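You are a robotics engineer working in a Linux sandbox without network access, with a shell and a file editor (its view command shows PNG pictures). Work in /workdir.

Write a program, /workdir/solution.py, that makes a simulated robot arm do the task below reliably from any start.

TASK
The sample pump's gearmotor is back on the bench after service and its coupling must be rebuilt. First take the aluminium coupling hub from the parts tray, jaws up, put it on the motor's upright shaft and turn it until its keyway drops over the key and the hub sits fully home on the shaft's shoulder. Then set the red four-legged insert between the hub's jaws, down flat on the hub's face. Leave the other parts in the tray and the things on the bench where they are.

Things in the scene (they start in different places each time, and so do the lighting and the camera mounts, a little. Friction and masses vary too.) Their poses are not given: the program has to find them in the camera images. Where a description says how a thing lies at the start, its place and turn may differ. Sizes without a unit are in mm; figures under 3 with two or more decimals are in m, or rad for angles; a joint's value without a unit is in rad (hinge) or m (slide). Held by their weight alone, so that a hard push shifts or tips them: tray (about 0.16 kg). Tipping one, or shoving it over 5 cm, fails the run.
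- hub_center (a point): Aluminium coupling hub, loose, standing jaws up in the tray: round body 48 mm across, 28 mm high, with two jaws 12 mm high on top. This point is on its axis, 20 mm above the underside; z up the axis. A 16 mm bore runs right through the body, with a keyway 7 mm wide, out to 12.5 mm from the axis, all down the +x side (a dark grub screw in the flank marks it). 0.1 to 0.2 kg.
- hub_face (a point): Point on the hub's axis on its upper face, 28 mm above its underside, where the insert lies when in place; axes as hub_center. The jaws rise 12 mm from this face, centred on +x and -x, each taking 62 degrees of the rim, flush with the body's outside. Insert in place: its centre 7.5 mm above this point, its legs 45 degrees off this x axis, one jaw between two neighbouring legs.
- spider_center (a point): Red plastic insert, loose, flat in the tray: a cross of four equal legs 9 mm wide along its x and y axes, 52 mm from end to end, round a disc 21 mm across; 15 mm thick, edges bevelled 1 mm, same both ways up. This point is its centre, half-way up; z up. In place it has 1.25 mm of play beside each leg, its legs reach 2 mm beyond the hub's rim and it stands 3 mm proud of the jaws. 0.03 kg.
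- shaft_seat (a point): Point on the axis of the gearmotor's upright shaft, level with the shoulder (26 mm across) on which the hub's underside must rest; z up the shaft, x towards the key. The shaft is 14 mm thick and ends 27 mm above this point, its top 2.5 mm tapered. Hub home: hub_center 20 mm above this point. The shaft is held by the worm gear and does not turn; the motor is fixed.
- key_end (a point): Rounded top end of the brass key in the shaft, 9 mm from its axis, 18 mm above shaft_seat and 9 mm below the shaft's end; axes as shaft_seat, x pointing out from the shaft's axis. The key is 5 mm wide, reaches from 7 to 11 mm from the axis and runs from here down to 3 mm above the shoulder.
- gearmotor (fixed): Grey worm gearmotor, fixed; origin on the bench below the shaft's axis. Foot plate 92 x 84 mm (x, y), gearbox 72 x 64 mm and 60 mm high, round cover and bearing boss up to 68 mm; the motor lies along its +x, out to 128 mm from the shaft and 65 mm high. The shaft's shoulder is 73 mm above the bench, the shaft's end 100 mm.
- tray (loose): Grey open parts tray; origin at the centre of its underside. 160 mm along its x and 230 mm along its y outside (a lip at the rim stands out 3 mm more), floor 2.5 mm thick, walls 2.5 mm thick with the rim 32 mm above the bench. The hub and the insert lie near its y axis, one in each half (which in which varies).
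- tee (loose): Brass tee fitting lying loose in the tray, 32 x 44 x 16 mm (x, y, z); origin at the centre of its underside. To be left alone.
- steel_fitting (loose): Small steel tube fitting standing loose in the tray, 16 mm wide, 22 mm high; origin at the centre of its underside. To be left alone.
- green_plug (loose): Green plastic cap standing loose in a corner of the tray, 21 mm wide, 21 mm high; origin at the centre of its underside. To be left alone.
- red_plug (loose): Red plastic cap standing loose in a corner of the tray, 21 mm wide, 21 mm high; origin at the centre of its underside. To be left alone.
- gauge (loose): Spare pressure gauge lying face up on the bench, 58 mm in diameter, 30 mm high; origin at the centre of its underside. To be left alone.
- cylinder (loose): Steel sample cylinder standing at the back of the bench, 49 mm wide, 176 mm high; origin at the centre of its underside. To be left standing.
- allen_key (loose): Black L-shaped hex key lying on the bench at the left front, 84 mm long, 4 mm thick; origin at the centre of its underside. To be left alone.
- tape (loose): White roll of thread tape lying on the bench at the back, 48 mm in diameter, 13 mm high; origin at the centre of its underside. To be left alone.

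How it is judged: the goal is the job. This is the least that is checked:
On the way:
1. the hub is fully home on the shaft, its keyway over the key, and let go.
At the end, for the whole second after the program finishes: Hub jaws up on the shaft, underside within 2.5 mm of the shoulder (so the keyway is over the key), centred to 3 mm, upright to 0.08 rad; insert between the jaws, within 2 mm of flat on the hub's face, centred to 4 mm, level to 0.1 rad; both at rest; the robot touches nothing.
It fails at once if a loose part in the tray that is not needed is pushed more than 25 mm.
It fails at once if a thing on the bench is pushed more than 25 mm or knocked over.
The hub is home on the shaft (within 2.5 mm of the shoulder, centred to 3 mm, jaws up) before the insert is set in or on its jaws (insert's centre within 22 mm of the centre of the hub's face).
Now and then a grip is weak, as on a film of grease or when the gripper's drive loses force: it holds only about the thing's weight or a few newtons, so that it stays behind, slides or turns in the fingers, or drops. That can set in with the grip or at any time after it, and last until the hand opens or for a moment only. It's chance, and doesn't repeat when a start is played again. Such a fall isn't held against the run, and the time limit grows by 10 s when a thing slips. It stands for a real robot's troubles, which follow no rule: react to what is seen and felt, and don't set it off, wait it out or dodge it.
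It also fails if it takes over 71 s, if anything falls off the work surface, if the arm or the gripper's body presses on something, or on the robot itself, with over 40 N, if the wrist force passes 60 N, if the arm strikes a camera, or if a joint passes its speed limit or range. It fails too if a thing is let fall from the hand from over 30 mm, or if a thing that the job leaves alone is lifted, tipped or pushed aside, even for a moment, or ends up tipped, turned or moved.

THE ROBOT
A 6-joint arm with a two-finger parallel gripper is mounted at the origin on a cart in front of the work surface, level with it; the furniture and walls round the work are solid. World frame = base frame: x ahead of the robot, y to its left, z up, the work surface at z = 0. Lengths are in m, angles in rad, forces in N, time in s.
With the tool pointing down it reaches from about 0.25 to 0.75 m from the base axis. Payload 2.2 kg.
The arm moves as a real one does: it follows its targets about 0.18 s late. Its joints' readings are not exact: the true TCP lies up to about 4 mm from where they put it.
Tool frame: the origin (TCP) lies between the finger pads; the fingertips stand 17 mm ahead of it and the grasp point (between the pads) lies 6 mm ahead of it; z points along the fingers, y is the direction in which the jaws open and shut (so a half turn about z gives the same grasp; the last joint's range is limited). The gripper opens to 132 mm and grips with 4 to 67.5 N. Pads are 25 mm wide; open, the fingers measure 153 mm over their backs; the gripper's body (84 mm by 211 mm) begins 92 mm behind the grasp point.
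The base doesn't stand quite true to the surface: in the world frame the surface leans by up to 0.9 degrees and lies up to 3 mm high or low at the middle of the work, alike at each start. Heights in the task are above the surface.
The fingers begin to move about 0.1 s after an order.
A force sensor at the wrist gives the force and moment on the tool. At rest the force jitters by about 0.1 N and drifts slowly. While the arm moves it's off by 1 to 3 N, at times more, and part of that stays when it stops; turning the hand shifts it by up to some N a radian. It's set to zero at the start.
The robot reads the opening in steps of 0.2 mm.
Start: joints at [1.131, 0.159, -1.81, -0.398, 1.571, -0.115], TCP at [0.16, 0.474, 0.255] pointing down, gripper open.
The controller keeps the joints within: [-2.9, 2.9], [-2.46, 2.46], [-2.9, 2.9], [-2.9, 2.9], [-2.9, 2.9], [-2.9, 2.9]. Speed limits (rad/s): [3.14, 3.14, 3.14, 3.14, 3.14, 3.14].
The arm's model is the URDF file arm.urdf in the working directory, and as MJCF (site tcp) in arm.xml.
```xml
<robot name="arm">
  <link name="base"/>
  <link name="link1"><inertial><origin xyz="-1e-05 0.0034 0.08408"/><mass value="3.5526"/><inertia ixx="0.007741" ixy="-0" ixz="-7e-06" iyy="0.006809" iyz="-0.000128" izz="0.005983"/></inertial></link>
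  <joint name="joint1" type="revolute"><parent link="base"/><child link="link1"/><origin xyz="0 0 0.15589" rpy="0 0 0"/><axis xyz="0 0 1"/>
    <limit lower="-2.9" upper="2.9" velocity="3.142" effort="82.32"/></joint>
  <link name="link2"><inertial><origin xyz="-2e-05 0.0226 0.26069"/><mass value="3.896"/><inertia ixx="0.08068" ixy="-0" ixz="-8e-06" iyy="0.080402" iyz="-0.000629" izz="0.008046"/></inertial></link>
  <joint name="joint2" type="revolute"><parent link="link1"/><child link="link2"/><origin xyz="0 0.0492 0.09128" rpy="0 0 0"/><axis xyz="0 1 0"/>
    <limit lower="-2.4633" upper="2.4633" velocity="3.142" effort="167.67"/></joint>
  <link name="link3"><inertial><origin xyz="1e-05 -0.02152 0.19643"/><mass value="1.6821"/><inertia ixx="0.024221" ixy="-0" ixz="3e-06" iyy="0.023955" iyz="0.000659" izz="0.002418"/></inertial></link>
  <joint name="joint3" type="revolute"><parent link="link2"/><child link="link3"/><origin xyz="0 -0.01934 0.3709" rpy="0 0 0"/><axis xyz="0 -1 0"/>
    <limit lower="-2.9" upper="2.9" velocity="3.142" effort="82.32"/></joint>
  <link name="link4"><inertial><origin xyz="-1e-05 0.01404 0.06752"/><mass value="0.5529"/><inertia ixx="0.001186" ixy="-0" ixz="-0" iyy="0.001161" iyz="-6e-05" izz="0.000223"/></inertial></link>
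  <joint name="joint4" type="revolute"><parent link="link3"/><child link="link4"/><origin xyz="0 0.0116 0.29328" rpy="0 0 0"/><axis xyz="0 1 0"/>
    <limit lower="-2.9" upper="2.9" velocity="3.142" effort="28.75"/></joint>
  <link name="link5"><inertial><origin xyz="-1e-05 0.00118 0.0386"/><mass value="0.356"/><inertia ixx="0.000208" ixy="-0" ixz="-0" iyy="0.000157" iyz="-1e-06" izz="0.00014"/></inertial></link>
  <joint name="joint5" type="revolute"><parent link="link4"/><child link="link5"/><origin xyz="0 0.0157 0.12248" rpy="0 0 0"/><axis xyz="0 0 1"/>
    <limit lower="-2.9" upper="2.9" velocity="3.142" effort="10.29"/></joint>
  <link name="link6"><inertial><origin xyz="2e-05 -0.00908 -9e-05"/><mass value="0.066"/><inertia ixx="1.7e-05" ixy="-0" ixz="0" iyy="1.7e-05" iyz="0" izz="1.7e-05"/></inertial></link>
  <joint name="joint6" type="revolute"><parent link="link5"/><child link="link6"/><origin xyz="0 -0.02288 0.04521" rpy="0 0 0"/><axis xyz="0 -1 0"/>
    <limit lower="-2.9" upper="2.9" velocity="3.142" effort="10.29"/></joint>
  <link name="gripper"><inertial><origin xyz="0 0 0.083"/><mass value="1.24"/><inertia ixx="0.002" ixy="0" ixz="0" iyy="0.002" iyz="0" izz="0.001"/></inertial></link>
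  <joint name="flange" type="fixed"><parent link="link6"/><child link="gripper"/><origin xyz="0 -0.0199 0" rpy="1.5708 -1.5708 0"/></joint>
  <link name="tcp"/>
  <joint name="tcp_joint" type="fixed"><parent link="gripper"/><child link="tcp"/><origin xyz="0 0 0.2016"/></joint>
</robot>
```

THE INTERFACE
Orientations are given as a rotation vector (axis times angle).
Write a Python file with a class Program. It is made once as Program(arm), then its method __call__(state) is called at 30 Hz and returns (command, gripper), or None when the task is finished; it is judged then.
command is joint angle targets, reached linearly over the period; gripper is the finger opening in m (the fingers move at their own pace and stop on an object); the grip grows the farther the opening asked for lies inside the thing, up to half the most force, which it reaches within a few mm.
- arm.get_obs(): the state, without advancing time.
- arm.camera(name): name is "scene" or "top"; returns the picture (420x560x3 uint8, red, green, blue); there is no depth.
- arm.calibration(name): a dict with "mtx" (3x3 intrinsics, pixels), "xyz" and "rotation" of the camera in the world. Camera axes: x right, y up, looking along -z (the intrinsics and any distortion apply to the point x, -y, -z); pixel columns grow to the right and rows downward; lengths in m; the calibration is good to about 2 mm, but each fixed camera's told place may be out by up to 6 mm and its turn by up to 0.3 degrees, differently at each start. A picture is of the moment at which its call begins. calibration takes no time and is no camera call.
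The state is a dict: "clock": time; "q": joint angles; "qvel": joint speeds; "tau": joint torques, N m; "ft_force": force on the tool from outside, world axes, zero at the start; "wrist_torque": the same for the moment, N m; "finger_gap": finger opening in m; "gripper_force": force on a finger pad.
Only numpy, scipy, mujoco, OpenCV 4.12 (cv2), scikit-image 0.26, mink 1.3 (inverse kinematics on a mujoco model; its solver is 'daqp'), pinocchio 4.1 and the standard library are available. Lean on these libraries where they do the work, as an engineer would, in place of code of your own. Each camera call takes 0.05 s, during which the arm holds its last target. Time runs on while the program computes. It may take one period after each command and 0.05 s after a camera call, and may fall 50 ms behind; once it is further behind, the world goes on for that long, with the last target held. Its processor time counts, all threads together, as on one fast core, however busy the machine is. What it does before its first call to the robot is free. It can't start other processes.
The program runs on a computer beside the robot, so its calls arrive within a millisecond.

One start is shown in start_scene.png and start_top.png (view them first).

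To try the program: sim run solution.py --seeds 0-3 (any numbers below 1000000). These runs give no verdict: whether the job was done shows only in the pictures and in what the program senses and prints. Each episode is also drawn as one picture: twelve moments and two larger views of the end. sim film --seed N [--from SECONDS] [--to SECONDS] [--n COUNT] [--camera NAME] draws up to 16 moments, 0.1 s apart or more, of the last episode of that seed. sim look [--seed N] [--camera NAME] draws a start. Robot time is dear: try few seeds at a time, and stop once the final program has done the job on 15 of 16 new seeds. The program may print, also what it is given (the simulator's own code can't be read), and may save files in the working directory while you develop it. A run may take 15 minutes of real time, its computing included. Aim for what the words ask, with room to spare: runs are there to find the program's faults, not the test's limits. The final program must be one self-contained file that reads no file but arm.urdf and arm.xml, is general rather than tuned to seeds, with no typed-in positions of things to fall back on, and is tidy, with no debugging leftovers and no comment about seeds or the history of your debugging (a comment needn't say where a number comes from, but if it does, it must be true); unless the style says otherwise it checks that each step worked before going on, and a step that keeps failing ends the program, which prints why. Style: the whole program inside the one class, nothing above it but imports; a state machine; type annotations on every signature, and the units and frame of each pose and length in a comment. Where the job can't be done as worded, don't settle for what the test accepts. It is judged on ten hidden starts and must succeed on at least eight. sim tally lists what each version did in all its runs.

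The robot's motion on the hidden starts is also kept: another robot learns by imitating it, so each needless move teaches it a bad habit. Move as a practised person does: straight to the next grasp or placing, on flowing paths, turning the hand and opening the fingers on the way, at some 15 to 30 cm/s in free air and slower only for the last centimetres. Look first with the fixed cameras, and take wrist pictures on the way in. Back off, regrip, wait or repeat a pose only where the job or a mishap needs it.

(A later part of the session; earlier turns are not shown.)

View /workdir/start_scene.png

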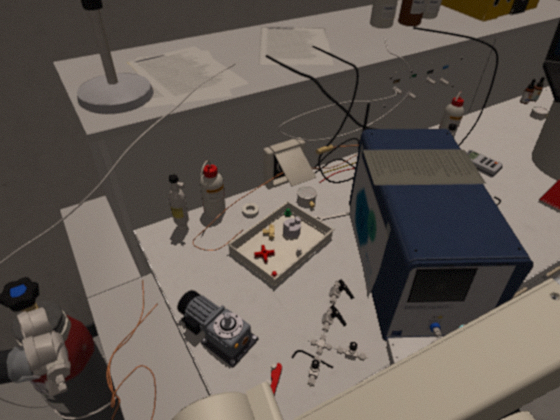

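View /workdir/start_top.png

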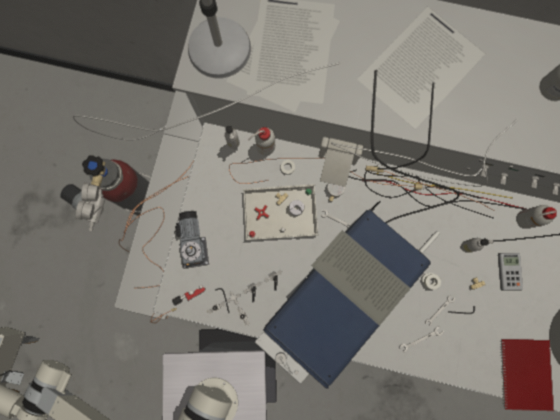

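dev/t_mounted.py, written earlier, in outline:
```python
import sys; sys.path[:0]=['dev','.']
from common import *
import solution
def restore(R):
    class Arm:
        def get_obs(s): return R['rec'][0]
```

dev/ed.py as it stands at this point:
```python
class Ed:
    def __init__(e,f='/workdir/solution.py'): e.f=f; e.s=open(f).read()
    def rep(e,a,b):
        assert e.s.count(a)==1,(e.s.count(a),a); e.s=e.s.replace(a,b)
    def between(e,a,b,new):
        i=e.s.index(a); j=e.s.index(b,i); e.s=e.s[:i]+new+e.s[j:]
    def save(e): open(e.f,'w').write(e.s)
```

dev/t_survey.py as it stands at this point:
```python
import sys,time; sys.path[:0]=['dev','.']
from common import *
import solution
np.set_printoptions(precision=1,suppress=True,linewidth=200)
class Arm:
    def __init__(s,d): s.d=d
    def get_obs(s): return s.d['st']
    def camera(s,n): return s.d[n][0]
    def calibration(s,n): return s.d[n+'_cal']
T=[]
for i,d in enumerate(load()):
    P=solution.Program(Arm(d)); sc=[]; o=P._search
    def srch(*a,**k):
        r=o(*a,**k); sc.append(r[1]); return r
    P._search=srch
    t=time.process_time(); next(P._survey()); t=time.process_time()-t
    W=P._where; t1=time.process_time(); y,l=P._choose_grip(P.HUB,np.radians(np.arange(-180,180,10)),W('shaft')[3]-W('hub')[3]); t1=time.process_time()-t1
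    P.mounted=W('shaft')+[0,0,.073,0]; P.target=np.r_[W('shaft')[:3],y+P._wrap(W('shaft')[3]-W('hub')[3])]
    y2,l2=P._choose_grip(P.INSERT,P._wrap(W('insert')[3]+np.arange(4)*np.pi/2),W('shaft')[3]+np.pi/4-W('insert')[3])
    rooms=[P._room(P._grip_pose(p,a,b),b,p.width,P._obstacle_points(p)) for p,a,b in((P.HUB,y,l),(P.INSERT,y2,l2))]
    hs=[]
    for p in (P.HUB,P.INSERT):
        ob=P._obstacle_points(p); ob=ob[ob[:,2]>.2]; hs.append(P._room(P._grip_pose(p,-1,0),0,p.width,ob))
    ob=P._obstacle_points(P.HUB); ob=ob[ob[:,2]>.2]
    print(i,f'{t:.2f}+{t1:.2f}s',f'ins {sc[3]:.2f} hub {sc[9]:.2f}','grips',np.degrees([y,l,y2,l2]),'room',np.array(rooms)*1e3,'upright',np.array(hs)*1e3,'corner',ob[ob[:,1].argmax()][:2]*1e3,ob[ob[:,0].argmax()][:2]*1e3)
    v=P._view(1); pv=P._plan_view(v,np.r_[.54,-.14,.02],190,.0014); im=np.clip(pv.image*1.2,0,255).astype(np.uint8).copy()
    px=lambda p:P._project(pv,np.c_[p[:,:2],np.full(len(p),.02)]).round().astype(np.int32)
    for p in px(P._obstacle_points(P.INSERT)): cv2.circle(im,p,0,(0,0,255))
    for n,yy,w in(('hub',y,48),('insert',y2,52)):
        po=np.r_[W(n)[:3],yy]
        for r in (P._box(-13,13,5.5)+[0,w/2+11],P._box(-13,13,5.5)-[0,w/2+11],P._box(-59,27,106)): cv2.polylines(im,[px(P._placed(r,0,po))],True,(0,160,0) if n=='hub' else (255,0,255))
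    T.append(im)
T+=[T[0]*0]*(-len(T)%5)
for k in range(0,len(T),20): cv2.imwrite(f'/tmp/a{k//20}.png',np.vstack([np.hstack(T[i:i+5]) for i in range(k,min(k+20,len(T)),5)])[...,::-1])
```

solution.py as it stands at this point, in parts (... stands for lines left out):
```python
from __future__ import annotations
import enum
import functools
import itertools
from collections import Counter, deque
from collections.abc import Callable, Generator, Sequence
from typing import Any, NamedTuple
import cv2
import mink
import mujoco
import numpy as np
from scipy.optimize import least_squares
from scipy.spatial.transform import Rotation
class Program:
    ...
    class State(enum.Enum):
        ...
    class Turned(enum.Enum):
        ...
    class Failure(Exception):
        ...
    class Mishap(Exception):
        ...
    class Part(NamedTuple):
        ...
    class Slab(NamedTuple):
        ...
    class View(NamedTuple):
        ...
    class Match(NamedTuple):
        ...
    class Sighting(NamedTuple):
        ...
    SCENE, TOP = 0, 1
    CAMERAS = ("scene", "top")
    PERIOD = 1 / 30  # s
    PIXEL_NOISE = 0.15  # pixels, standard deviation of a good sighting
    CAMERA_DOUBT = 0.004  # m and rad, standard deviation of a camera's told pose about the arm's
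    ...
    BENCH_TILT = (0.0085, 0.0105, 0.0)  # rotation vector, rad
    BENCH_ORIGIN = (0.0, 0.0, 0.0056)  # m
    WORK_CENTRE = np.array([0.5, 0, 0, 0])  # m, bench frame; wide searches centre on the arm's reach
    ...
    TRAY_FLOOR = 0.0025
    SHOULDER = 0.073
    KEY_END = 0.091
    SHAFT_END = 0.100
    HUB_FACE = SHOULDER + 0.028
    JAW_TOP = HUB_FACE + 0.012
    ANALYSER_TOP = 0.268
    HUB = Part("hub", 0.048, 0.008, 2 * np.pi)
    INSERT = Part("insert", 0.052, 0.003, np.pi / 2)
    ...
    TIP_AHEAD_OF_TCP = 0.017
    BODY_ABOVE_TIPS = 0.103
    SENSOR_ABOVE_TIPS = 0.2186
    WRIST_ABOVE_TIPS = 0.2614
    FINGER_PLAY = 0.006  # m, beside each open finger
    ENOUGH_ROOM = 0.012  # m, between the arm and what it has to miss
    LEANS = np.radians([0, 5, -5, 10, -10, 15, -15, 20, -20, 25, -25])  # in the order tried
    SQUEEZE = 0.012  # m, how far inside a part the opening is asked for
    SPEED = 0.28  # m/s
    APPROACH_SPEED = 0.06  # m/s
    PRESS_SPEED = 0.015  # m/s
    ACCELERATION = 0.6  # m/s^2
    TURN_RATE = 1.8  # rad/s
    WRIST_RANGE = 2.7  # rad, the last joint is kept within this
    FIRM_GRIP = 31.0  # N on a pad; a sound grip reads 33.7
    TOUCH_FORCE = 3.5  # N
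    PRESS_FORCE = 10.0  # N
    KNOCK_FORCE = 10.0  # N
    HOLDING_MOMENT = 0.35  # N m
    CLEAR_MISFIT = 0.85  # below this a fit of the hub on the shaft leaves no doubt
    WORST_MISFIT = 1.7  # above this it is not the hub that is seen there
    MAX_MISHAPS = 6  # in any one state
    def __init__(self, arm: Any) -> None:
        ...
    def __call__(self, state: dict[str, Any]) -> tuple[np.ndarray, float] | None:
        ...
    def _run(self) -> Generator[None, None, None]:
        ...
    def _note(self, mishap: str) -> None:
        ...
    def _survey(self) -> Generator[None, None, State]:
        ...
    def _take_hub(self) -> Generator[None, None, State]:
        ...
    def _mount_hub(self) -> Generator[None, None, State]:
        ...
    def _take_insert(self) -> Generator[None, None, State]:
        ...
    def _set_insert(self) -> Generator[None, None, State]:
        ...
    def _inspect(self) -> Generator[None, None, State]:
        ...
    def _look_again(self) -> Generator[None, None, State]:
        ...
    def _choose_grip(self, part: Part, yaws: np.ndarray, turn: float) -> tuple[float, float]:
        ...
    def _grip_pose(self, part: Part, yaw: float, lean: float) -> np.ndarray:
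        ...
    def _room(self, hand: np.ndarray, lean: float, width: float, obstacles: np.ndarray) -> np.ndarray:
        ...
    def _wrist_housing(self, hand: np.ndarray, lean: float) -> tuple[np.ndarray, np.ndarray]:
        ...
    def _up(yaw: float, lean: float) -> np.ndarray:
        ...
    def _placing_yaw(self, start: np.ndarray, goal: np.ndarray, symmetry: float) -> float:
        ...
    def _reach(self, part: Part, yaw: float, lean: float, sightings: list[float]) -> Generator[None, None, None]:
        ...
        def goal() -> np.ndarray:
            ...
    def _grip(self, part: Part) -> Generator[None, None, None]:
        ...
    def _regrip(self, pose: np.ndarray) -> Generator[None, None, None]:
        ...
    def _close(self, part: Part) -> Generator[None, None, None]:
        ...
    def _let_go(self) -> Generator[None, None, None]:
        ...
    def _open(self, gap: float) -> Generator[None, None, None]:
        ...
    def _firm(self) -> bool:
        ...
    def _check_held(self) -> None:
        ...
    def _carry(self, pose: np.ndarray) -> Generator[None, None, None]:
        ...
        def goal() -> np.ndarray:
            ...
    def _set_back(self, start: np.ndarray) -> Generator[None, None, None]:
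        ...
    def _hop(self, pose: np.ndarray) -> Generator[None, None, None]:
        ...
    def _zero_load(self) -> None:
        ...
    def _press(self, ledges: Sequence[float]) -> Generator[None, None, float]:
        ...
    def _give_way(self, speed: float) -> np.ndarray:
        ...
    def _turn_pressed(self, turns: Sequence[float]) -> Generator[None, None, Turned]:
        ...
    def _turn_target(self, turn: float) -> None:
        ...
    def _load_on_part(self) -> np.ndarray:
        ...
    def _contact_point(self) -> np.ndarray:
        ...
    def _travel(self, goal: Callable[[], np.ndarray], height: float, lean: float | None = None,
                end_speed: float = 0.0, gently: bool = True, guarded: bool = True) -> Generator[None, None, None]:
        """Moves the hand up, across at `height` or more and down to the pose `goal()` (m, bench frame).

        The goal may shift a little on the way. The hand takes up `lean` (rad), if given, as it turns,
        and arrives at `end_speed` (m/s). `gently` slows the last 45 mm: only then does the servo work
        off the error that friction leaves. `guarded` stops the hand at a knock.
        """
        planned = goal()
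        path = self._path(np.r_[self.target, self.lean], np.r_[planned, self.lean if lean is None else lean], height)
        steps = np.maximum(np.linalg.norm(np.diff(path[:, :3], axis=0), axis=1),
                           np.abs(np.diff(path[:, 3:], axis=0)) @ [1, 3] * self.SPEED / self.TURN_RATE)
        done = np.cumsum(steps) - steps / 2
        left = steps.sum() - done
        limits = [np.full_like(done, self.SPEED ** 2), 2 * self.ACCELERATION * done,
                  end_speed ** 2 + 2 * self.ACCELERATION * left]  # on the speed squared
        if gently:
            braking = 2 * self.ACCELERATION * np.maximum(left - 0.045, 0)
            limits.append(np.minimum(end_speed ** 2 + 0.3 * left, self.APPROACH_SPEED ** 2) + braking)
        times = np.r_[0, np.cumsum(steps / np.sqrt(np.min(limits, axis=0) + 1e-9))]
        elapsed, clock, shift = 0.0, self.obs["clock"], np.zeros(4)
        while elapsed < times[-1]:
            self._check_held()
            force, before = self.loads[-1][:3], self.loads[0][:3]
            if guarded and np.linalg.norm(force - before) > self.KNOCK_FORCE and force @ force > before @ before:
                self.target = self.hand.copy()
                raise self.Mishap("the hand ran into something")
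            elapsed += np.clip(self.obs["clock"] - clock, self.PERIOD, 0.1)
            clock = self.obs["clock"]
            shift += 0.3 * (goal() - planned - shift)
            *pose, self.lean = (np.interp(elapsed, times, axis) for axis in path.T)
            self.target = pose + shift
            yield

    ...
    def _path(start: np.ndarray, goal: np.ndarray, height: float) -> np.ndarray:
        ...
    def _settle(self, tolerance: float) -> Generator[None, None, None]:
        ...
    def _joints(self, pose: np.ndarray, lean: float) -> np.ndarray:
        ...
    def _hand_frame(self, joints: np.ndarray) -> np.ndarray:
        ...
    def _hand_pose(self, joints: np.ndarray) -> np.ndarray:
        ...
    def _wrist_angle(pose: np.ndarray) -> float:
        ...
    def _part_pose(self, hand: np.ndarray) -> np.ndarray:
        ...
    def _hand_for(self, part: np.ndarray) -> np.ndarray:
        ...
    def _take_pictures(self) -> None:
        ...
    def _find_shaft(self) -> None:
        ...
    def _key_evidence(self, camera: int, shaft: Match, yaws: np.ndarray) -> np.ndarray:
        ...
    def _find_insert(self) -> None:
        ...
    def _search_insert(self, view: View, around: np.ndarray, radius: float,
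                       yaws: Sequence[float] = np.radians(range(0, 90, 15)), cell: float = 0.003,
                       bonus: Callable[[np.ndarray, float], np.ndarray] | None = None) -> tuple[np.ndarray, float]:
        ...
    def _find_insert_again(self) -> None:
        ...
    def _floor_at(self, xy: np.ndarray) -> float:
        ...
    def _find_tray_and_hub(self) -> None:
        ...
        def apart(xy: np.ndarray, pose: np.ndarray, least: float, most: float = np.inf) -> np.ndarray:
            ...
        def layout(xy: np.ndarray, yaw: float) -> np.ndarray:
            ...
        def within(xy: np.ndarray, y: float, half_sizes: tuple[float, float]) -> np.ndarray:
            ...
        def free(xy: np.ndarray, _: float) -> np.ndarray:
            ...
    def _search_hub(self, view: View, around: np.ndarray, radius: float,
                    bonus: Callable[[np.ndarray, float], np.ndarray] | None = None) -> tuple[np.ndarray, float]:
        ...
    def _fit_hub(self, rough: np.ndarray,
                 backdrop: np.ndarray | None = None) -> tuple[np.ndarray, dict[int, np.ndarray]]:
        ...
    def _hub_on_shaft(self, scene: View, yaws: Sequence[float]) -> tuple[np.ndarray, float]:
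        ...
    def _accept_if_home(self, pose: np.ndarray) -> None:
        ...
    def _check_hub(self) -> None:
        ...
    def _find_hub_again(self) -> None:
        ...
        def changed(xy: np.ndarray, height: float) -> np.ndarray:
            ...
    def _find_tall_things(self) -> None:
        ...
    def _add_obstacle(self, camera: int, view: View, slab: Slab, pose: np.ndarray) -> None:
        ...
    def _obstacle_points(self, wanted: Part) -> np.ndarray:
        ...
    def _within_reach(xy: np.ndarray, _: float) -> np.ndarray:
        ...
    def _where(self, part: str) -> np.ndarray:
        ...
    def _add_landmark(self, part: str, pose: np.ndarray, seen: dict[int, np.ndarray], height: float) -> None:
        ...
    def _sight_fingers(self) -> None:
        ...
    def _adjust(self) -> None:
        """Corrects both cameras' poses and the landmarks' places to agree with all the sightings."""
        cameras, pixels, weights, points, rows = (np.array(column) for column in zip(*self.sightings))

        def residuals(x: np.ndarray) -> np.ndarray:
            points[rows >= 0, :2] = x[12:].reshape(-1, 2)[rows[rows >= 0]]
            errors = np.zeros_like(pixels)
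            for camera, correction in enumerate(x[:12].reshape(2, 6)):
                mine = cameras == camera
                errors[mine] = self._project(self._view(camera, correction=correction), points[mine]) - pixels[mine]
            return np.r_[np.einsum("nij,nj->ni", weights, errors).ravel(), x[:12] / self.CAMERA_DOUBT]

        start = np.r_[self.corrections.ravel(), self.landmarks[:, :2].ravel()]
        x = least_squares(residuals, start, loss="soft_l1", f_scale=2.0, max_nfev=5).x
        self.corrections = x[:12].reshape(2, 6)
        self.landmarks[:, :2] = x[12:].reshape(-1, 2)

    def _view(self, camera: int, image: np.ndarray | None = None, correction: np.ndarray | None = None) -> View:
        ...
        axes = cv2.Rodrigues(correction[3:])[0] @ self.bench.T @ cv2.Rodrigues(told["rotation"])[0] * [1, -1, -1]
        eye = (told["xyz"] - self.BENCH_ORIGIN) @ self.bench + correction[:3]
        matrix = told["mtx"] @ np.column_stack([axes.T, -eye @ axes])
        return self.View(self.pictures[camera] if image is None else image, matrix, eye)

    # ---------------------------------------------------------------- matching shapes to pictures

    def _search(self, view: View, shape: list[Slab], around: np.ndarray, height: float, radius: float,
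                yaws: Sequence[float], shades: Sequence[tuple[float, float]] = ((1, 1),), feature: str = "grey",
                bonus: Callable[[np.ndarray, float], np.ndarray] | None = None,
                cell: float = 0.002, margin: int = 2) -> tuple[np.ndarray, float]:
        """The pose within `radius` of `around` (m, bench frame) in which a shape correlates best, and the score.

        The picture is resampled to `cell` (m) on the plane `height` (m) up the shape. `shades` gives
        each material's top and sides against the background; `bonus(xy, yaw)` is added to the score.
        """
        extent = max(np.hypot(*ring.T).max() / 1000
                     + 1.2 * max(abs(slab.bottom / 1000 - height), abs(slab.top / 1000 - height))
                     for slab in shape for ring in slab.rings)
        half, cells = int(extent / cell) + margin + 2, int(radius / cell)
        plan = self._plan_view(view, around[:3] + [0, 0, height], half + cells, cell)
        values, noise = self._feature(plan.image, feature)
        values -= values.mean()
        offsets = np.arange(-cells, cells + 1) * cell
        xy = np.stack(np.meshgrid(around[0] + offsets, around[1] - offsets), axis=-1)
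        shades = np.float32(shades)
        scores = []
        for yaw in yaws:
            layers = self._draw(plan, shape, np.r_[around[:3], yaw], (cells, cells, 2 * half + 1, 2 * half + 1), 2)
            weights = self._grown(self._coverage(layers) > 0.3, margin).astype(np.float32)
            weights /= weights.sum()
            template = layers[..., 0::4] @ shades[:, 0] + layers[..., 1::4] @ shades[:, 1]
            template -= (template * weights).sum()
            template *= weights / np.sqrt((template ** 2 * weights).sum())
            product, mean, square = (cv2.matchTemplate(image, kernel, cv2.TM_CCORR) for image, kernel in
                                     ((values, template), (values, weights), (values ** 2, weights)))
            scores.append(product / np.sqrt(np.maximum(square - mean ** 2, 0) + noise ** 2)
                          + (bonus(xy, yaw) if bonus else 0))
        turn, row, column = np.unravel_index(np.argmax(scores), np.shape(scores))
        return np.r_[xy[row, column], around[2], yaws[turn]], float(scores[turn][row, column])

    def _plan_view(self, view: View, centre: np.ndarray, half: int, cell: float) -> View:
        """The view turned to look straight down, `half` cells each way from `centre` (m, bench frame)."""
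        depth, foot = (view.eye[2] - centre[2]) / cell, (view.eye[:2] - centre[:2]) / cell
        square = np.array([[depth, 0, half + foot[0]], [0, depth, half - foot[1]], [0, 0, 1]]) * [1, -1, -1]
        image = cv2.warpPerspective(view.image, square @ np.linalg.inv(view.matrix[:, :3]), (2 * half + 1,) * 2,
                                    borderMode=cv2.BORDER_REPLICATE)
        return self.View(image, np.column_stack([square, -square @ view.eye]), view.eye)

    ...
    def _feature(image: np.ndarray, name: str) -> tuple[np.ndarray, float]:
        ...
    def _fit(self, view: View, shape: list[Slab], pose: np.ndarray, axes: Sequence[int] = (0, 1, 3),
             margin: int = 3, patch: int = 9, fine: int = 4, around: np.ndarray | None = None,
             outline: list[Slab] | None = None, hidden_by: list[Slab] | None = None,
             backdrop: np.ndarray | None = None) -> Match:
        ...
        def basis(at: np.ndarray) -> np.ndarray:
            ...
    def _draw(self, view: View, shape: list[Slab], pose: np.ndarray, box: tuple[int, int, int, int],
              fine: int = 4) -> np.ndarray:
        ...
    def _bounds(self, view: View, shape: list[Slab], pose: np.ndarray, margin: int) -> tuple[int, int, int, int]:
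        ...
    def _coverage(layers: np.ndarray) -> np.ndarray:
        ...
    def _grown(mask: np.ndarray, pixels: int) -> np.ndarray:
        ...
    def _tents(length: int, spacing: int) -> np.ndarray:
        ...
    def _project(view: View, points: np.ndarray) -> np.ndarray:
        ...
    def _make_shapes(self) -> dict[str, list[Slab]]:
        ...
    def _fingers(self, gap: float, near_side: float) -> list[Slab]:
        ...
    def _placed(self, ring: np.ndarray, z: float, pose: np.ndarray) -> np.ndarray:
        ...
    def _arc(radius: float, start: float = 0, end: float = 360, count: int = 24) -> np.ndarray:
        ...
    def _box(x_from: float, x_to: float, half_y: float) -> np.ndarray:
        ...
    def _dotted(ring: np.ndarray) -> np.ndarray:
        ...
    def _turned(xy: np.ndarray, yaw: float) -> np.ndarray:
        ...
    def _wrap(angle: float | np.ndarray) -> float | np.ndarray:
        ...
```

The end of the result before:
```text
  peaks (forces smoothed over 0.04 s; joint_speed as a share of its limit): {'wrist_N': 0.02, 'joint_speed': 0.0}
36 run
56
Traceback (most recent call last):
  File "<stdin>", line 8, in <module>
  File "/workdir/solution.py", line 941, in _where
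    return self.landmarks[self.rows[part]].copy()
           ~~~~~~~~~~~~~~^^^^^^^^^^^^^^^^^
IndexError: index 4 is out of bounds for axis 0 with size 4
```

```bash
cd /workdir && cat > dev/t_fuzz.py <<'EOF'
import sys; sys.path[:0]=['dev','.']
from t_mounted import *
rng=np.random.default_rng(0)
R=pickle.load(open('data/run_k_0.08975.pkl','rb')); worst=[]
for k in range(60):
    P=restore(R); P.rows=dict(P.rows); P.corrections=P.corrections.copy(); S=[P.Sighting(*s) for s in R['sight']]; P.sightings=list(S)
    h=np.r_[P._where('shaft')[:2],.091,0]; P._add_landmark('hub',h,{},.025)
    p=P._where('insert')+[*rng.normal(0,3e-4,2),0,0]; P._add_landmark('insert',p,{1:p},.015)
    s=S[-4]; P.sightings.append(s._replace(pixel=s.pixel+rng.normal(0,.3,2))); P._adjust(); worst.append(np.linalg.norm((P._where('hub')-h)[:2]))
print(np.sort(worst)[::-1][:12])
EOF
OMP_NUM_THREADS=1 python dev/t_fuzz.py
cat > dev/mk.py <<'EOF'
import sys; sys.path[:0]=['dev','.']
from t_mounted import *
class Arm:
    def __init__(s,d): s.d=d
    def get_obs(s): return s.d['st']
    def camera(s,n): return s.d[n][0]
    def calibration(s,n): return s.d[n+'_cal']
def alld():
    D=load()
    for f in ('data/run_k_0.08975.pkl','data/run_k_0.08273.pkl'):
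        R=pickle.load(open(f,'rb')); D.append(dict(st=R['rec'][0],scene=[R['shots'][0][2]],top=[R['shots'][1][2]],scene_cal=R['cal'][0],top_cal=R['cal'][1]))
    return D
if __name__=='__main__':
  out=[]; T=[]
  for i,d in enumerate(alld()):
    P=solution.Program(Arm(d)); sc=[]; o=P._search
    def srch(*a,**kw):
        r=o(*a,**kw); sc.append(r[1]); return r
    P._search=srch; next(P._survey()); h=P._where('hub'); W=P._where
    y,l=P._choose_grip(P.HUB,np.radians(np.arange(-180,180,10)),W('shaft')[3]-W('hub')[3])
    P.mounted=W('shaft')+[0,0,.073,0]; P.target=np.r_[W('shaft')[:3],y+P._wrap(W('shaft')[3]-W('hub')[3])]
    y2,l2=P._choose_grip(P.INSERT,P._wrap(W('insert')[3]+np.arange(4)*np.pi/2),W('shaft')[3]+np.pi/4-W('insert')[3])
    rooms=np.array([P._room(P._grip_pose(p,a,b),b,p.width,P._obstacle_points(p)) for p,a,b in((P.HUB,y,l),(P.INSERT,y2,l2))])
    if i>=20: print(i,'shaft %.2f ins %.2f hub %.2f'%(sc[0],sc[3],sc[9]),'corr',np.abs(P.corrections).max().round(4),'grips',np.degrees([y,l,y2,l2]).round(),'room',(rooms*1e3).round().ravel(),'shaft',W('shaft')[:2])
    out.append(dict(corr=P.corrections,hub=h,tray=P.tray)); row=[]
    for c in (0,1):
        v=P._view(c); u,w=P._project(v,h[:3]+[0,0,.02]).round().astype(int); H=(19,12)[c]
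        x=v.image[w-H:w+H,u-H:u+H]; x=cv2.resize(np.clip(((x-x.min())/(x.max()-x.min()))**.8*255,0,255).astype(np.uint8),(240,240),interpolation=cv2.INTER_CUBIC)
        q=(P._project(v,P._placed(np.array([[27.,0]]),28,h))[0]-[u-H-.5,w-H-.5])*120/H; cv2.circle(x,q.astype(int),4,(255,0,0),-1); row.append(x)
    cv2.putText(row[0],str(i),(2,18),0,.7,(0,0,255),2); T.append(np.hstack(row))
  pickle.dump(out,open('data/hubs.pkl','wb'))
  T+=[T[0]*0]*(-len(T)%20)
  for k in range(0,len(T),20): cv2.imwrite(f'/tmp/a{k//20}.png',np.vstack([np.hstack(T[i:i+4]) for i in range(k,k+20,4)])[...,::-1])
EOF
OMP_NUM_THREADS=1 python dev/mk.py
```

View /tmp/a1.png

View /tmp/a2.png

```text
[63.31 62.48 53.34 51.57 49.96 49.27 48.82 48.78 48.08 45.74 45.36 45.08]
20 shaft 0.80 ins 0.76 hub 0.91 corr 0.0024 grips [ -10.    0. -113.  -15.] room [ 14. 107.  38.  18.  75.  12.] shaft [0.51 0.04]
21 shaft 0.76 ins 0.80 hub 0.84 corr 0.0034 grips [ 60.   5. -35.   0.] room [14. 85. 11. 14. 76. 62.] shaft [0.5  0.06]
22 shaft 0.67 ins 0.89 hub 0.56 corr 0.0088 grips [-160.    0.  -61.    0.] room [ 8. 95. 13. 21. 85. 64.] shaft [0.51 0.06]
23 shaft 0.59 ins 0.83 hub 0.71 corr 0.003 grips [ 80.   5. -22.   0.] room [ 7. 69. 13. 16. 74. 21.] shaft [0.65 0.  ]
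24 shaft 0.70 ins 0.86 hub 0.85 corr 0.0026 grips [-20.   0. -78.   0.] room [ 12. 101.  35.  22.  74.  17.] shaft [0.48 0.03]
25 shaft 0.71 ins 0.81 hub 0.85 corr 0.0024 grips [20.  0. 13.  0.] room [  9. 106.  21.  12.  93.  66.] shaft [0.66 0.02]
26 shaft 0.76 ins 0.77 hub 0.83 corr 0.0026 grips [-30.   0. -89. -10.] room [ 14. 111.  31.  21.  70.  13.] shaft [0.63 0.02]
27 shaft 0.80 ins 0.85 hub 0.84 corr 0.0024 grips [-30.   0. -73.   0.] room [11. 87. 25. 25. 56. 67.] shaft [0.52 0.07]
28 shaft 0.75 ins 0.82 hub 0.88 corr 0.004 grips [-50.   0.  10.  10.] room [ 12. 111.  30.  10.  41.  10.] shaft [0.58 0.01]
29 shaft 0.71 ins 0.82 hub 0.85 corr 0.0031 grips [ 10.  10. 125.   0.] room [11. 64. 24. 23. 52. 43.] shaft [0.65 0.03]
30 shaft 0.70 ins 0.86 hub 0.77 corr 0.0023 grips [-10.  10.  61.   0.] room [13. 40. 12. 15. 59. 52.] shaft [0.54 0.03]
31 shaft 0.79 ins 0.82 hub 0.88 corr 0.0022 grips [-10.   0.  75.  10.] room [16. 90. 23. 13. 68. 19.] shaft [0.57 0.03]
32 shaft 0.77 ins 0.84 hub 0.85 corr 0.003 grips [-10.   0. -90. -15.] room [13. 89. 21.  6. 63. 16.] shaft [0.62 0.03]
33 shaft 0.82 ins 0.80 hub 0.90 corr 0.0037 grips [-40.   0. -60.   0.] room [ 12. 153.  59.  20.  79.  18.] shaft [0.52 0.05]
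34 shaft 0.75 ins 0.76 hub 0.89 corr 0.0024 grips [-90.   0. -97.  -5.] room [ 15. 146.  58.   7.  79.  18.] shaft [ 0.46 -0.04]
35 shaft 0.72 ins 0.78 hub 0.84 corr 0.0032 grips [  70.    0. -123.   -5.] room [ 17. 179.  68.  20. 126.  17.] shaft [0.66 0.  ]
36 shaft 0.79 ins 0.76 hub 0.88 corr 0.0021 grips [-30.  15. -50.   0.] room [12. 46. 12. 14. 41. 34.] shaft [0.46 0.04]
37 shaft 0.72 ins 0.80 hub 0.86 corr 0.0014 grips [-20.   0. -38.   0.] room [16. 69. 17. 21. 40. 54.] shaft [0.61 0.05]
38 shaft 0.71 ins 0.77 hub 0.89 corr 0.0038 grips [ -40.    0. -124.  -10.] room [ 11. 115.  31.  13.  98.  10.] shaft [0.61 0.04]
39 shaft 0.78 ins 0.80 hub 0.90 corr 0.0024 grips [ -20.    0. -135.  -10.] room [ 15. 106.  42.  24. 110.  15.] shaft [ 0.47 -0.  ]
40 shaft 0.77 ins 0.76 hub 0.82 corr 0.0033 grips [-40.   0.  97.   0.] room [16. 74. 13. 14. 97. 28.] shaft [0.63 0.05]
41 shaft 0.78 ins 0.80 hub 0.90 corr 0.0047 grips [  0.  10. -17.   0.] room [17. 35. 13. 16. 13. 49.] shaft [ 0.56 -0.01]
42 shaft 0.78 ins 0.82 hub 0.90 corr 0.003 grips [-10.   5.  56.  10.] room [ 16.  82.  19.  19. 103.  23.] shaft [0.65 0.02]
43 shaft 0.72 ins 0.77 hub 0.86 corr 0.001 grips [-50.   0.  76.   5.] room [ 14. 130.  49.  14.  62.  12.] shaft [ 0.55 -0.01]
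44 shaft 0.63 ins 0.83 hub 0.84 corr 0.0019 grips [-120.  -10.  -82.    0.] room [19. 98. 12. 21. 53. 28.] shaft [0.56 0.03]
45 shaft 0.66 ins 0.83 hub 0.68 corr 0.0028 grips [-20.   0.  25.   5.] room [ 11. 148.  70.  11.  86.  22.] shaft [0.5  0.03]
46 shaft 0.75 ins 0.82 hub 0.94 corr 0.0021 grips [-10.   0. -57.   0.] room [ 19. 106.  38.  16.  59.  53.] shaft [0.66 0.03]
47 shaft 0.77 ins 0.75 hub 0.80 corr 0.0023 grips [ 80.   0. -22.   0.] room [12. 85. 11. 21. 47. 52.] shaft [0.63 0.03]
48 shaft 0.77 ins 0.76 hub 0.79 corr 0.002 grips [-40.   0. -40.   0.] room [ 15. 101.  23.  13.  48.  66.] shaft [0.66 0.02]
49 shaft 0.70 ins 0.84 hub 0.88 corr 0.0019 grips [-20.   0.  37.  15.] room [11. 85. 20. 15. 75. 20.] shaft [0.53 0.03]
50 shaft 0.70 ins 0.82 hub 0.71 corr 0.0038 grips [ -20.    0. -112.  -10.] room [18. 79. 16. 24. 90. 17.] shaft [0.61 0.05]
51 shaft 0.78 ins 0.82 hub 0.86 corr 0.0014 grips [-120.  -15.   46.    0.] room [ 19.  84.  13.   7. 144.  25.] shaft [0.64 0.03]
52 shaft 0.72 ins 0.88 hub 0.64 corr 0.0029 grips [-50.   0. -35.   0.] room [ 12. 145.  56.   7.  66.  10.] shaft [0.49 0.07]
53 shaft 0.79 ins 0.80 hub 0.82 corr 0.0046 grips [ 40.   0. -36.   0.] room [ 15. 168.  58.  11.  29.  91.] shaft [0.52 0.06]
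54 shaft 0.73 ins 0.77 hub 0.94 corr 0.0021 grips [ -10.    0. -103.    0.] room [ 15. 142.  61.  18. 113.  24.] shaft [0.44 0.07]
55 shaft 0.76 ins 0.83 hub 0.86 corr 0.0039 grips [ -80.    0. -103.    0.] room [20. 94. 27.  9. 92. 50.] shaft [0.62 0.06]
56 shaft 0.75 ins 0.85 hub 0.91 corr 0.0019 grips [-20.   0.  75.   5.] room [21. 98. 32. 15. 76. 20.] shaft [0.66 0.01]
57 shaft 0.72 ins 0.78 hub 0.81 corr 0.0048 grips [-40.   0. -84.   0.] room [ 11. 182.  80.  14.  88.  16.] shaft [0.46 0.08]
```

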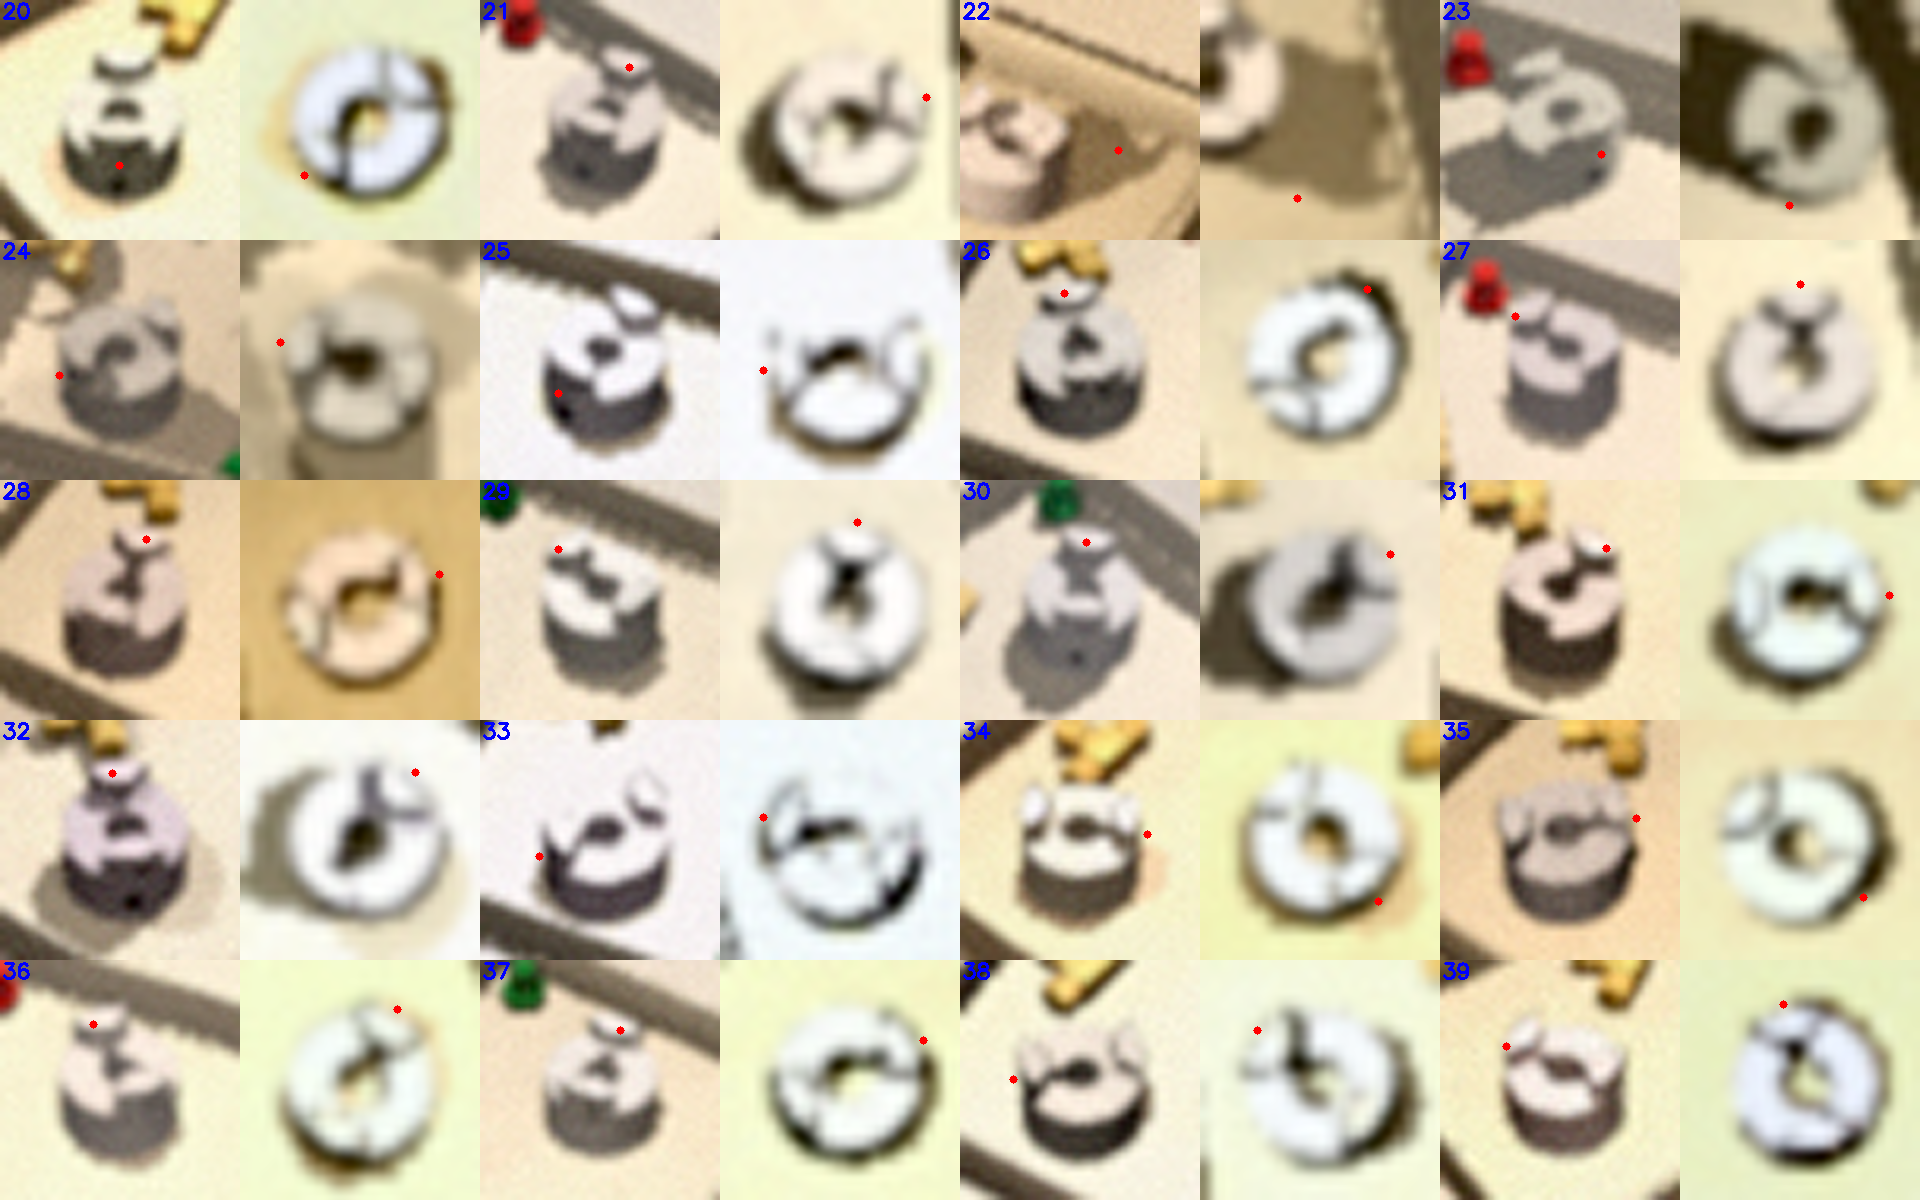

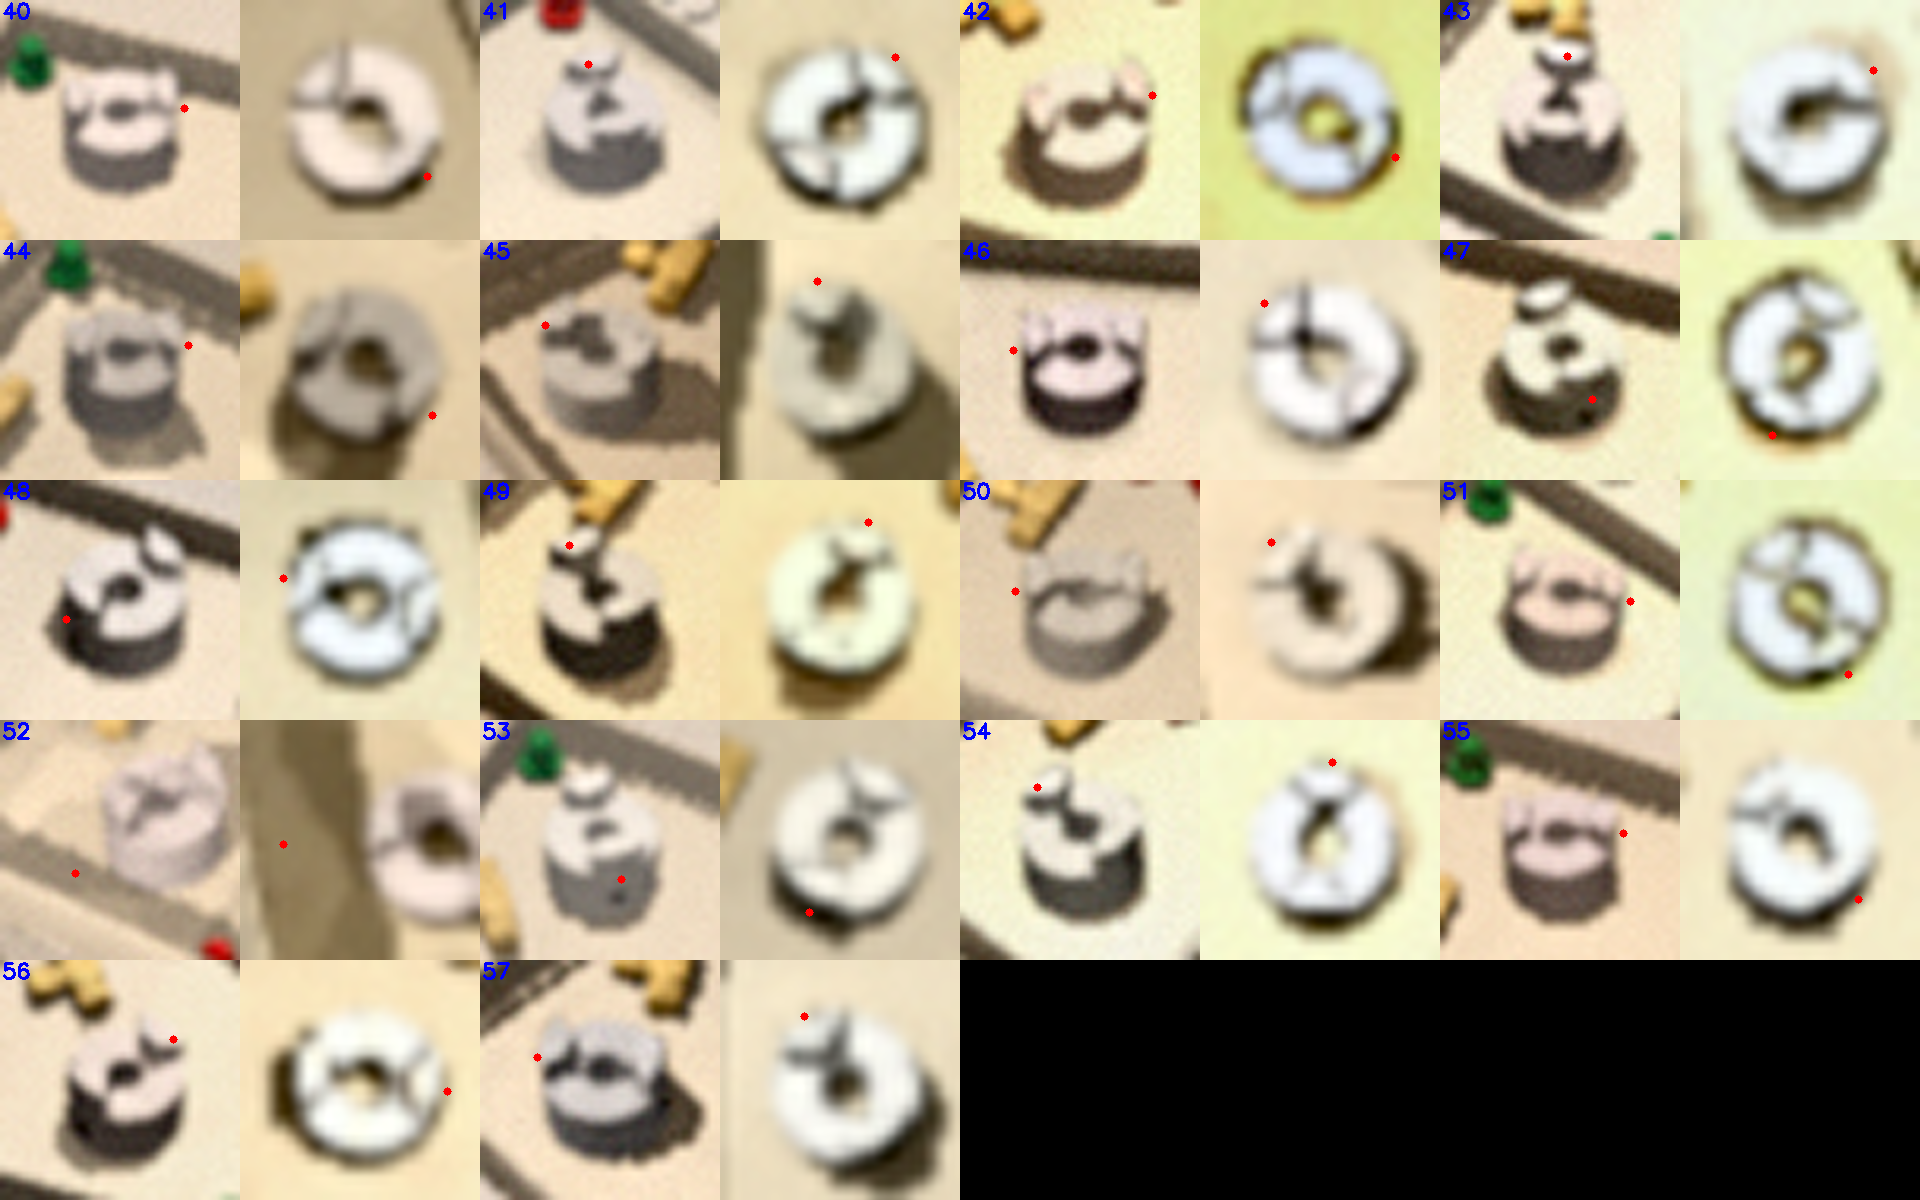

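```bash
cd /workdir && cat > /tmp/e.py <<'EOF'
import sys; sys.path.insert(0,'dev')
from ed import Ed
e=Ed()
# landmark prior and safety
e.rep("""            return np.r_[np.einsum("nij,nj->ni", weights, errors).ravel(), x[:12] / self.CAMERA_DOUBT]

        start = np.r_[self.corrections.ravel(), self.landmarks[:, :2].ravel()]
""","""            moves = (x - start)[12:] / 0.05  # a slack tether that holds landmarks without sightings in place
            return np.r_[np.einsum("nij,nj->ni", weights, errors).ravel(), x[:12] / self.CAMERA_DOUBT, moves]

""")
e.rep("""zip(*self.sightings))

""","""zip(*self.sightings))
        start = np.r_[self.corrections.ravel(), self.landmarks[:, :2].ravel()]

""")
e.rep("shift += 0.3 * (goal() - planned - shift)","shift += np.clip(0.3 * (goal() - planned - shift), -0.003, 0.003)")
# split search
e.between("    def _search(self","        extent = max(",'''    def _search(self, view: View, shape: list[Slab], around: np.ndarray, height: float, radius: float,
                yaws: Sequence[float], shades: Sequence[tuple[float, float]] = ((1, 1),), feature: str = "grey",
                bonus: Callable[[np.ndarray, float], np.ndarray] | None = None,
                cell: float = 0.002, margin: int = 2) -> tuple[np.ndarray, float]:
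        """The pose (m, bench frame) with the highest of `_scores` plus `bonus(xy, yaw)`, and that sum."""
        scores = self._scores(view, shape, around, height, radius, yaws, shades, feature, cell, margin)
        offsets = (np.arange(len(scores[0])) - len(scores[0]) // 2) * cell
        xy = np.stack(np.meshgrid(around[0] + offsets, around[1] - offsets), axis=-1)
        if bonus:
            scores = [score + bonus(xy, yaw) for score, yaw in zip(scores, yaws)]
        turn, row, column = np.unravel_index(np.argmax(scores), np.shape(scores))
        return np.r_[xy[row, column], around[2], yaws[turn]], float(scores[turn][row, column])

    def _scores(self, view: View, shape: list[Slab], around: np.ndarray, height: float, radius: float,
                yaws: Sequence[float], shades: Sequence[tuple[float, float]], feature: str,
                cell: float = 0.002, margin: int = 2) -> list[np.ndarray]:
        """For each yaw, a map of how well a shape correlates within `radius` of the pose `around` (m, bench frame).

        The picture is resampled to `cell` (m) on the plane `height` (m) up the shape. `shades` gives
        each material's top and sides against the background, of which `margin` cells are compared.
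        """
''')
e.rep("""        offsets = np.arange(-cells, cells + 1) * cell
        xy = np.stack(np.meshgrid(around[0] + offsets, around[1] - offsets), axis=-1)
        shades = np.float32(shades)""","""        shades = np.float32(shades)""")
e.between("            scores.append(product / np.sqrt(","    def _plan_view(","""            scores.append(product / np.sqrt(np.maximum(square - mean ** 2, 0) + noise ** 2))
        return scores

""")
e.save()
EOF
python /tmp/e.py; OMP_NUM_THREADS=1 python dev/t_fuzz.py
cat > dev/t_hs.py <<'EOF'
import sys; sys.path[:0]=['dev','.']
from mk import *
H=pickle.load(open('data/hubs.pkl','rb')); M=[]
for i,(d,h) in enumerate(zip(alld(),H)):
    P=solution.Program(Arm(d)); P._take_pictures(); P._find_shaft(); P._find_insert(); tray=h['tray']; ins=P._where('insert')
    fl=tray+[0,0,.0025,0]; half=-np.copysign(.06,P._turned(ins[:2]-tray[:2],-tray[3])[1]); hub=P.shapes['hub']
    off=np.arange(-55,56)*.002; xy=np.stack(np.meshgrid(fl[0]+off,fl[1]-off),-1); ok=(np.abs(P._turned(xy-tray[:2],-tray[3])-[0,half])<(.035,.032)).all(-1)
    S=lambda c,y,sh,f,**k:np.max(P._scores(P._view(c),hub,fl,.028,.1101,y,sh,f,**k),0)
    m=dict(g=S(0,np.arange(8)*np.pi/8,[(0,-.7),(-.7,-.7)],'grey'),ys=S(0,[0],[(-1,-1)]*2,'yellow',margin=3),yt=S(1,[0],[(-1,-1)]*2,'yellow',margin=3),gt=S(1,[0],[(1,0),(0,0)],'grey',margin=3))
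    M.append((xy,ok,m,h['hub'],tray))
pickle.dump(M,open('/tmp/maps.pkl','wb'))
EOF
OMP_NUM_THREADS=1 python dev/t_hs.py; cat > dev/t_hs2.py <<'EOF'
import pickle,numpy as np
np.set_printoptions(precision=2,suppress=True,linewidth=220)
M=pickle.load(open('/tmp/maps.pkl','rb'))
def best(s,xy,ok): s=np.where(ok,s,-9); k=np.unravel_index(s.argmax(),s.shape); return xy[k],s[k]
truth=[best(m['ys']+m['yt'],xy,ok)[0] if i in(22,52) else h[:2] for i,(xy,ok,m,h,t) in enumerate(M)]
for w in ((1,0,0,0),(0,1,0,0),(0,0,1,0),(0,0,0,1),(1,1,1,0),(1,.5,.5,0),(1,1,0,0),(1,1,1,.5),(1,0,1,0)):
    mg=[];pk=[];er=[]
    for (xy,ok,m,h,t),tr in zip(M,truth):
        s=sum(a*m[k] for a,k in zip(w,m))/sum(w); dist=np.linalg.norm(xy-tr,axis=-1); p,v=best(s,xy,ok&(dist<.012)); mg.append(v-best(s,xy,ok&(dist>=.012))[1]); pk.append(v); er.append(np.linalg.norm(p-tr)*1e3)
    o=np.argsort(mg)[:5]; print(w,'margin',o,np.array(mg)[o],'peak min',np.sort(pk)[:4],'err',np.sort(er)[-4:])
loc=np.array([ (tr-t[:2])@np.array([[np.cos(t[3]),-np.sin(t[3])],[np.sin(t[3]),np.cos(t[3])]]) for (xy,ok,m,h,t),tr in zip(M,truth)])*1e3
print(np.sort(loc[:,0])[[0,1,-2,-1]],np.sort(abs(loc[:,1]))[[0,1,-2,-1]])
EOF
python dev/t_hs2.py
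```

```text
[0. 0. 0. 0. 0. 0. 0. 0. 0. 0. 0. 0.]
(1, 0, 0, 0) margin [52 22 11  2 45] [-0.22 -0.01  0.05  0.11  0.13] peak min [0.42 0.56 0.61 0.67] err [5.74 5.98 6.41 7.11]
(0, 1, 0, 0) margin [15 33  4  5 47] [-0.15 -0.02  0.02  0.03  0.05] peak min [0.19 0.33 0.41 0.44] err [ 7.11  8.84  9.13 11.65]
(0, 0, 1, 0) margin [33 25  6 21 32] [-0.09  0.06  0.18  0.21  0.22] peak min [0.11 0.33 0.4  0.42] err [4.93 5.39 5.98 6.41]
(0, 0, 0, 1) margin [44 11 14 30 24] [-0.3  -0.23 -0.23 -0.13 -0.1 ] peak min [0.11 0.12 0.21 0.21] err [7.95 8.1  8.54 8.81]
(1, 1, 1, 0) margin [15 21 33 53 50] [0.15 0.17 0.17 0.19 0.22] peak min [0.42 0.42 0.51 0.55] err [4.83 5.98 6.41 6.9 ]
(1, 0.5, 0.5, 0) margin [21 11 53 52 50] [0.17 0.19 0.19 0.21 0.21] peak min [0.53 0.54 0.55 0.59] err [4.83 5.98 6.41 6.9 ]
(1, 1, 0, 0) margin [15 21 53 11  2] [0.08 0.14 0.16 0.16 0.17] peak min [0.39 0.55 0.58 0.59] err [4.33 5.98 6.41 7.11]
(1, 1, 1, 0.5) margin [33 15 53 21  9] [0.12 0.16 0.18 0.19 0.21] peak min [0.37 0.41 0.49 0.5 ] err [4.93 5.98 6.41 6.9 ]
(1, 0, 1, 0) margin [33 21 11 52 53] [0.16 0.19 0.22 0.23 0.24] peak min [0.49 0.56 0.56 0.58] err [4.83 5.98 6.41 6.9 ]
[-14.69 -13.76  14.72  15.45] [42.79 46.65 69.76 70.53]
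```

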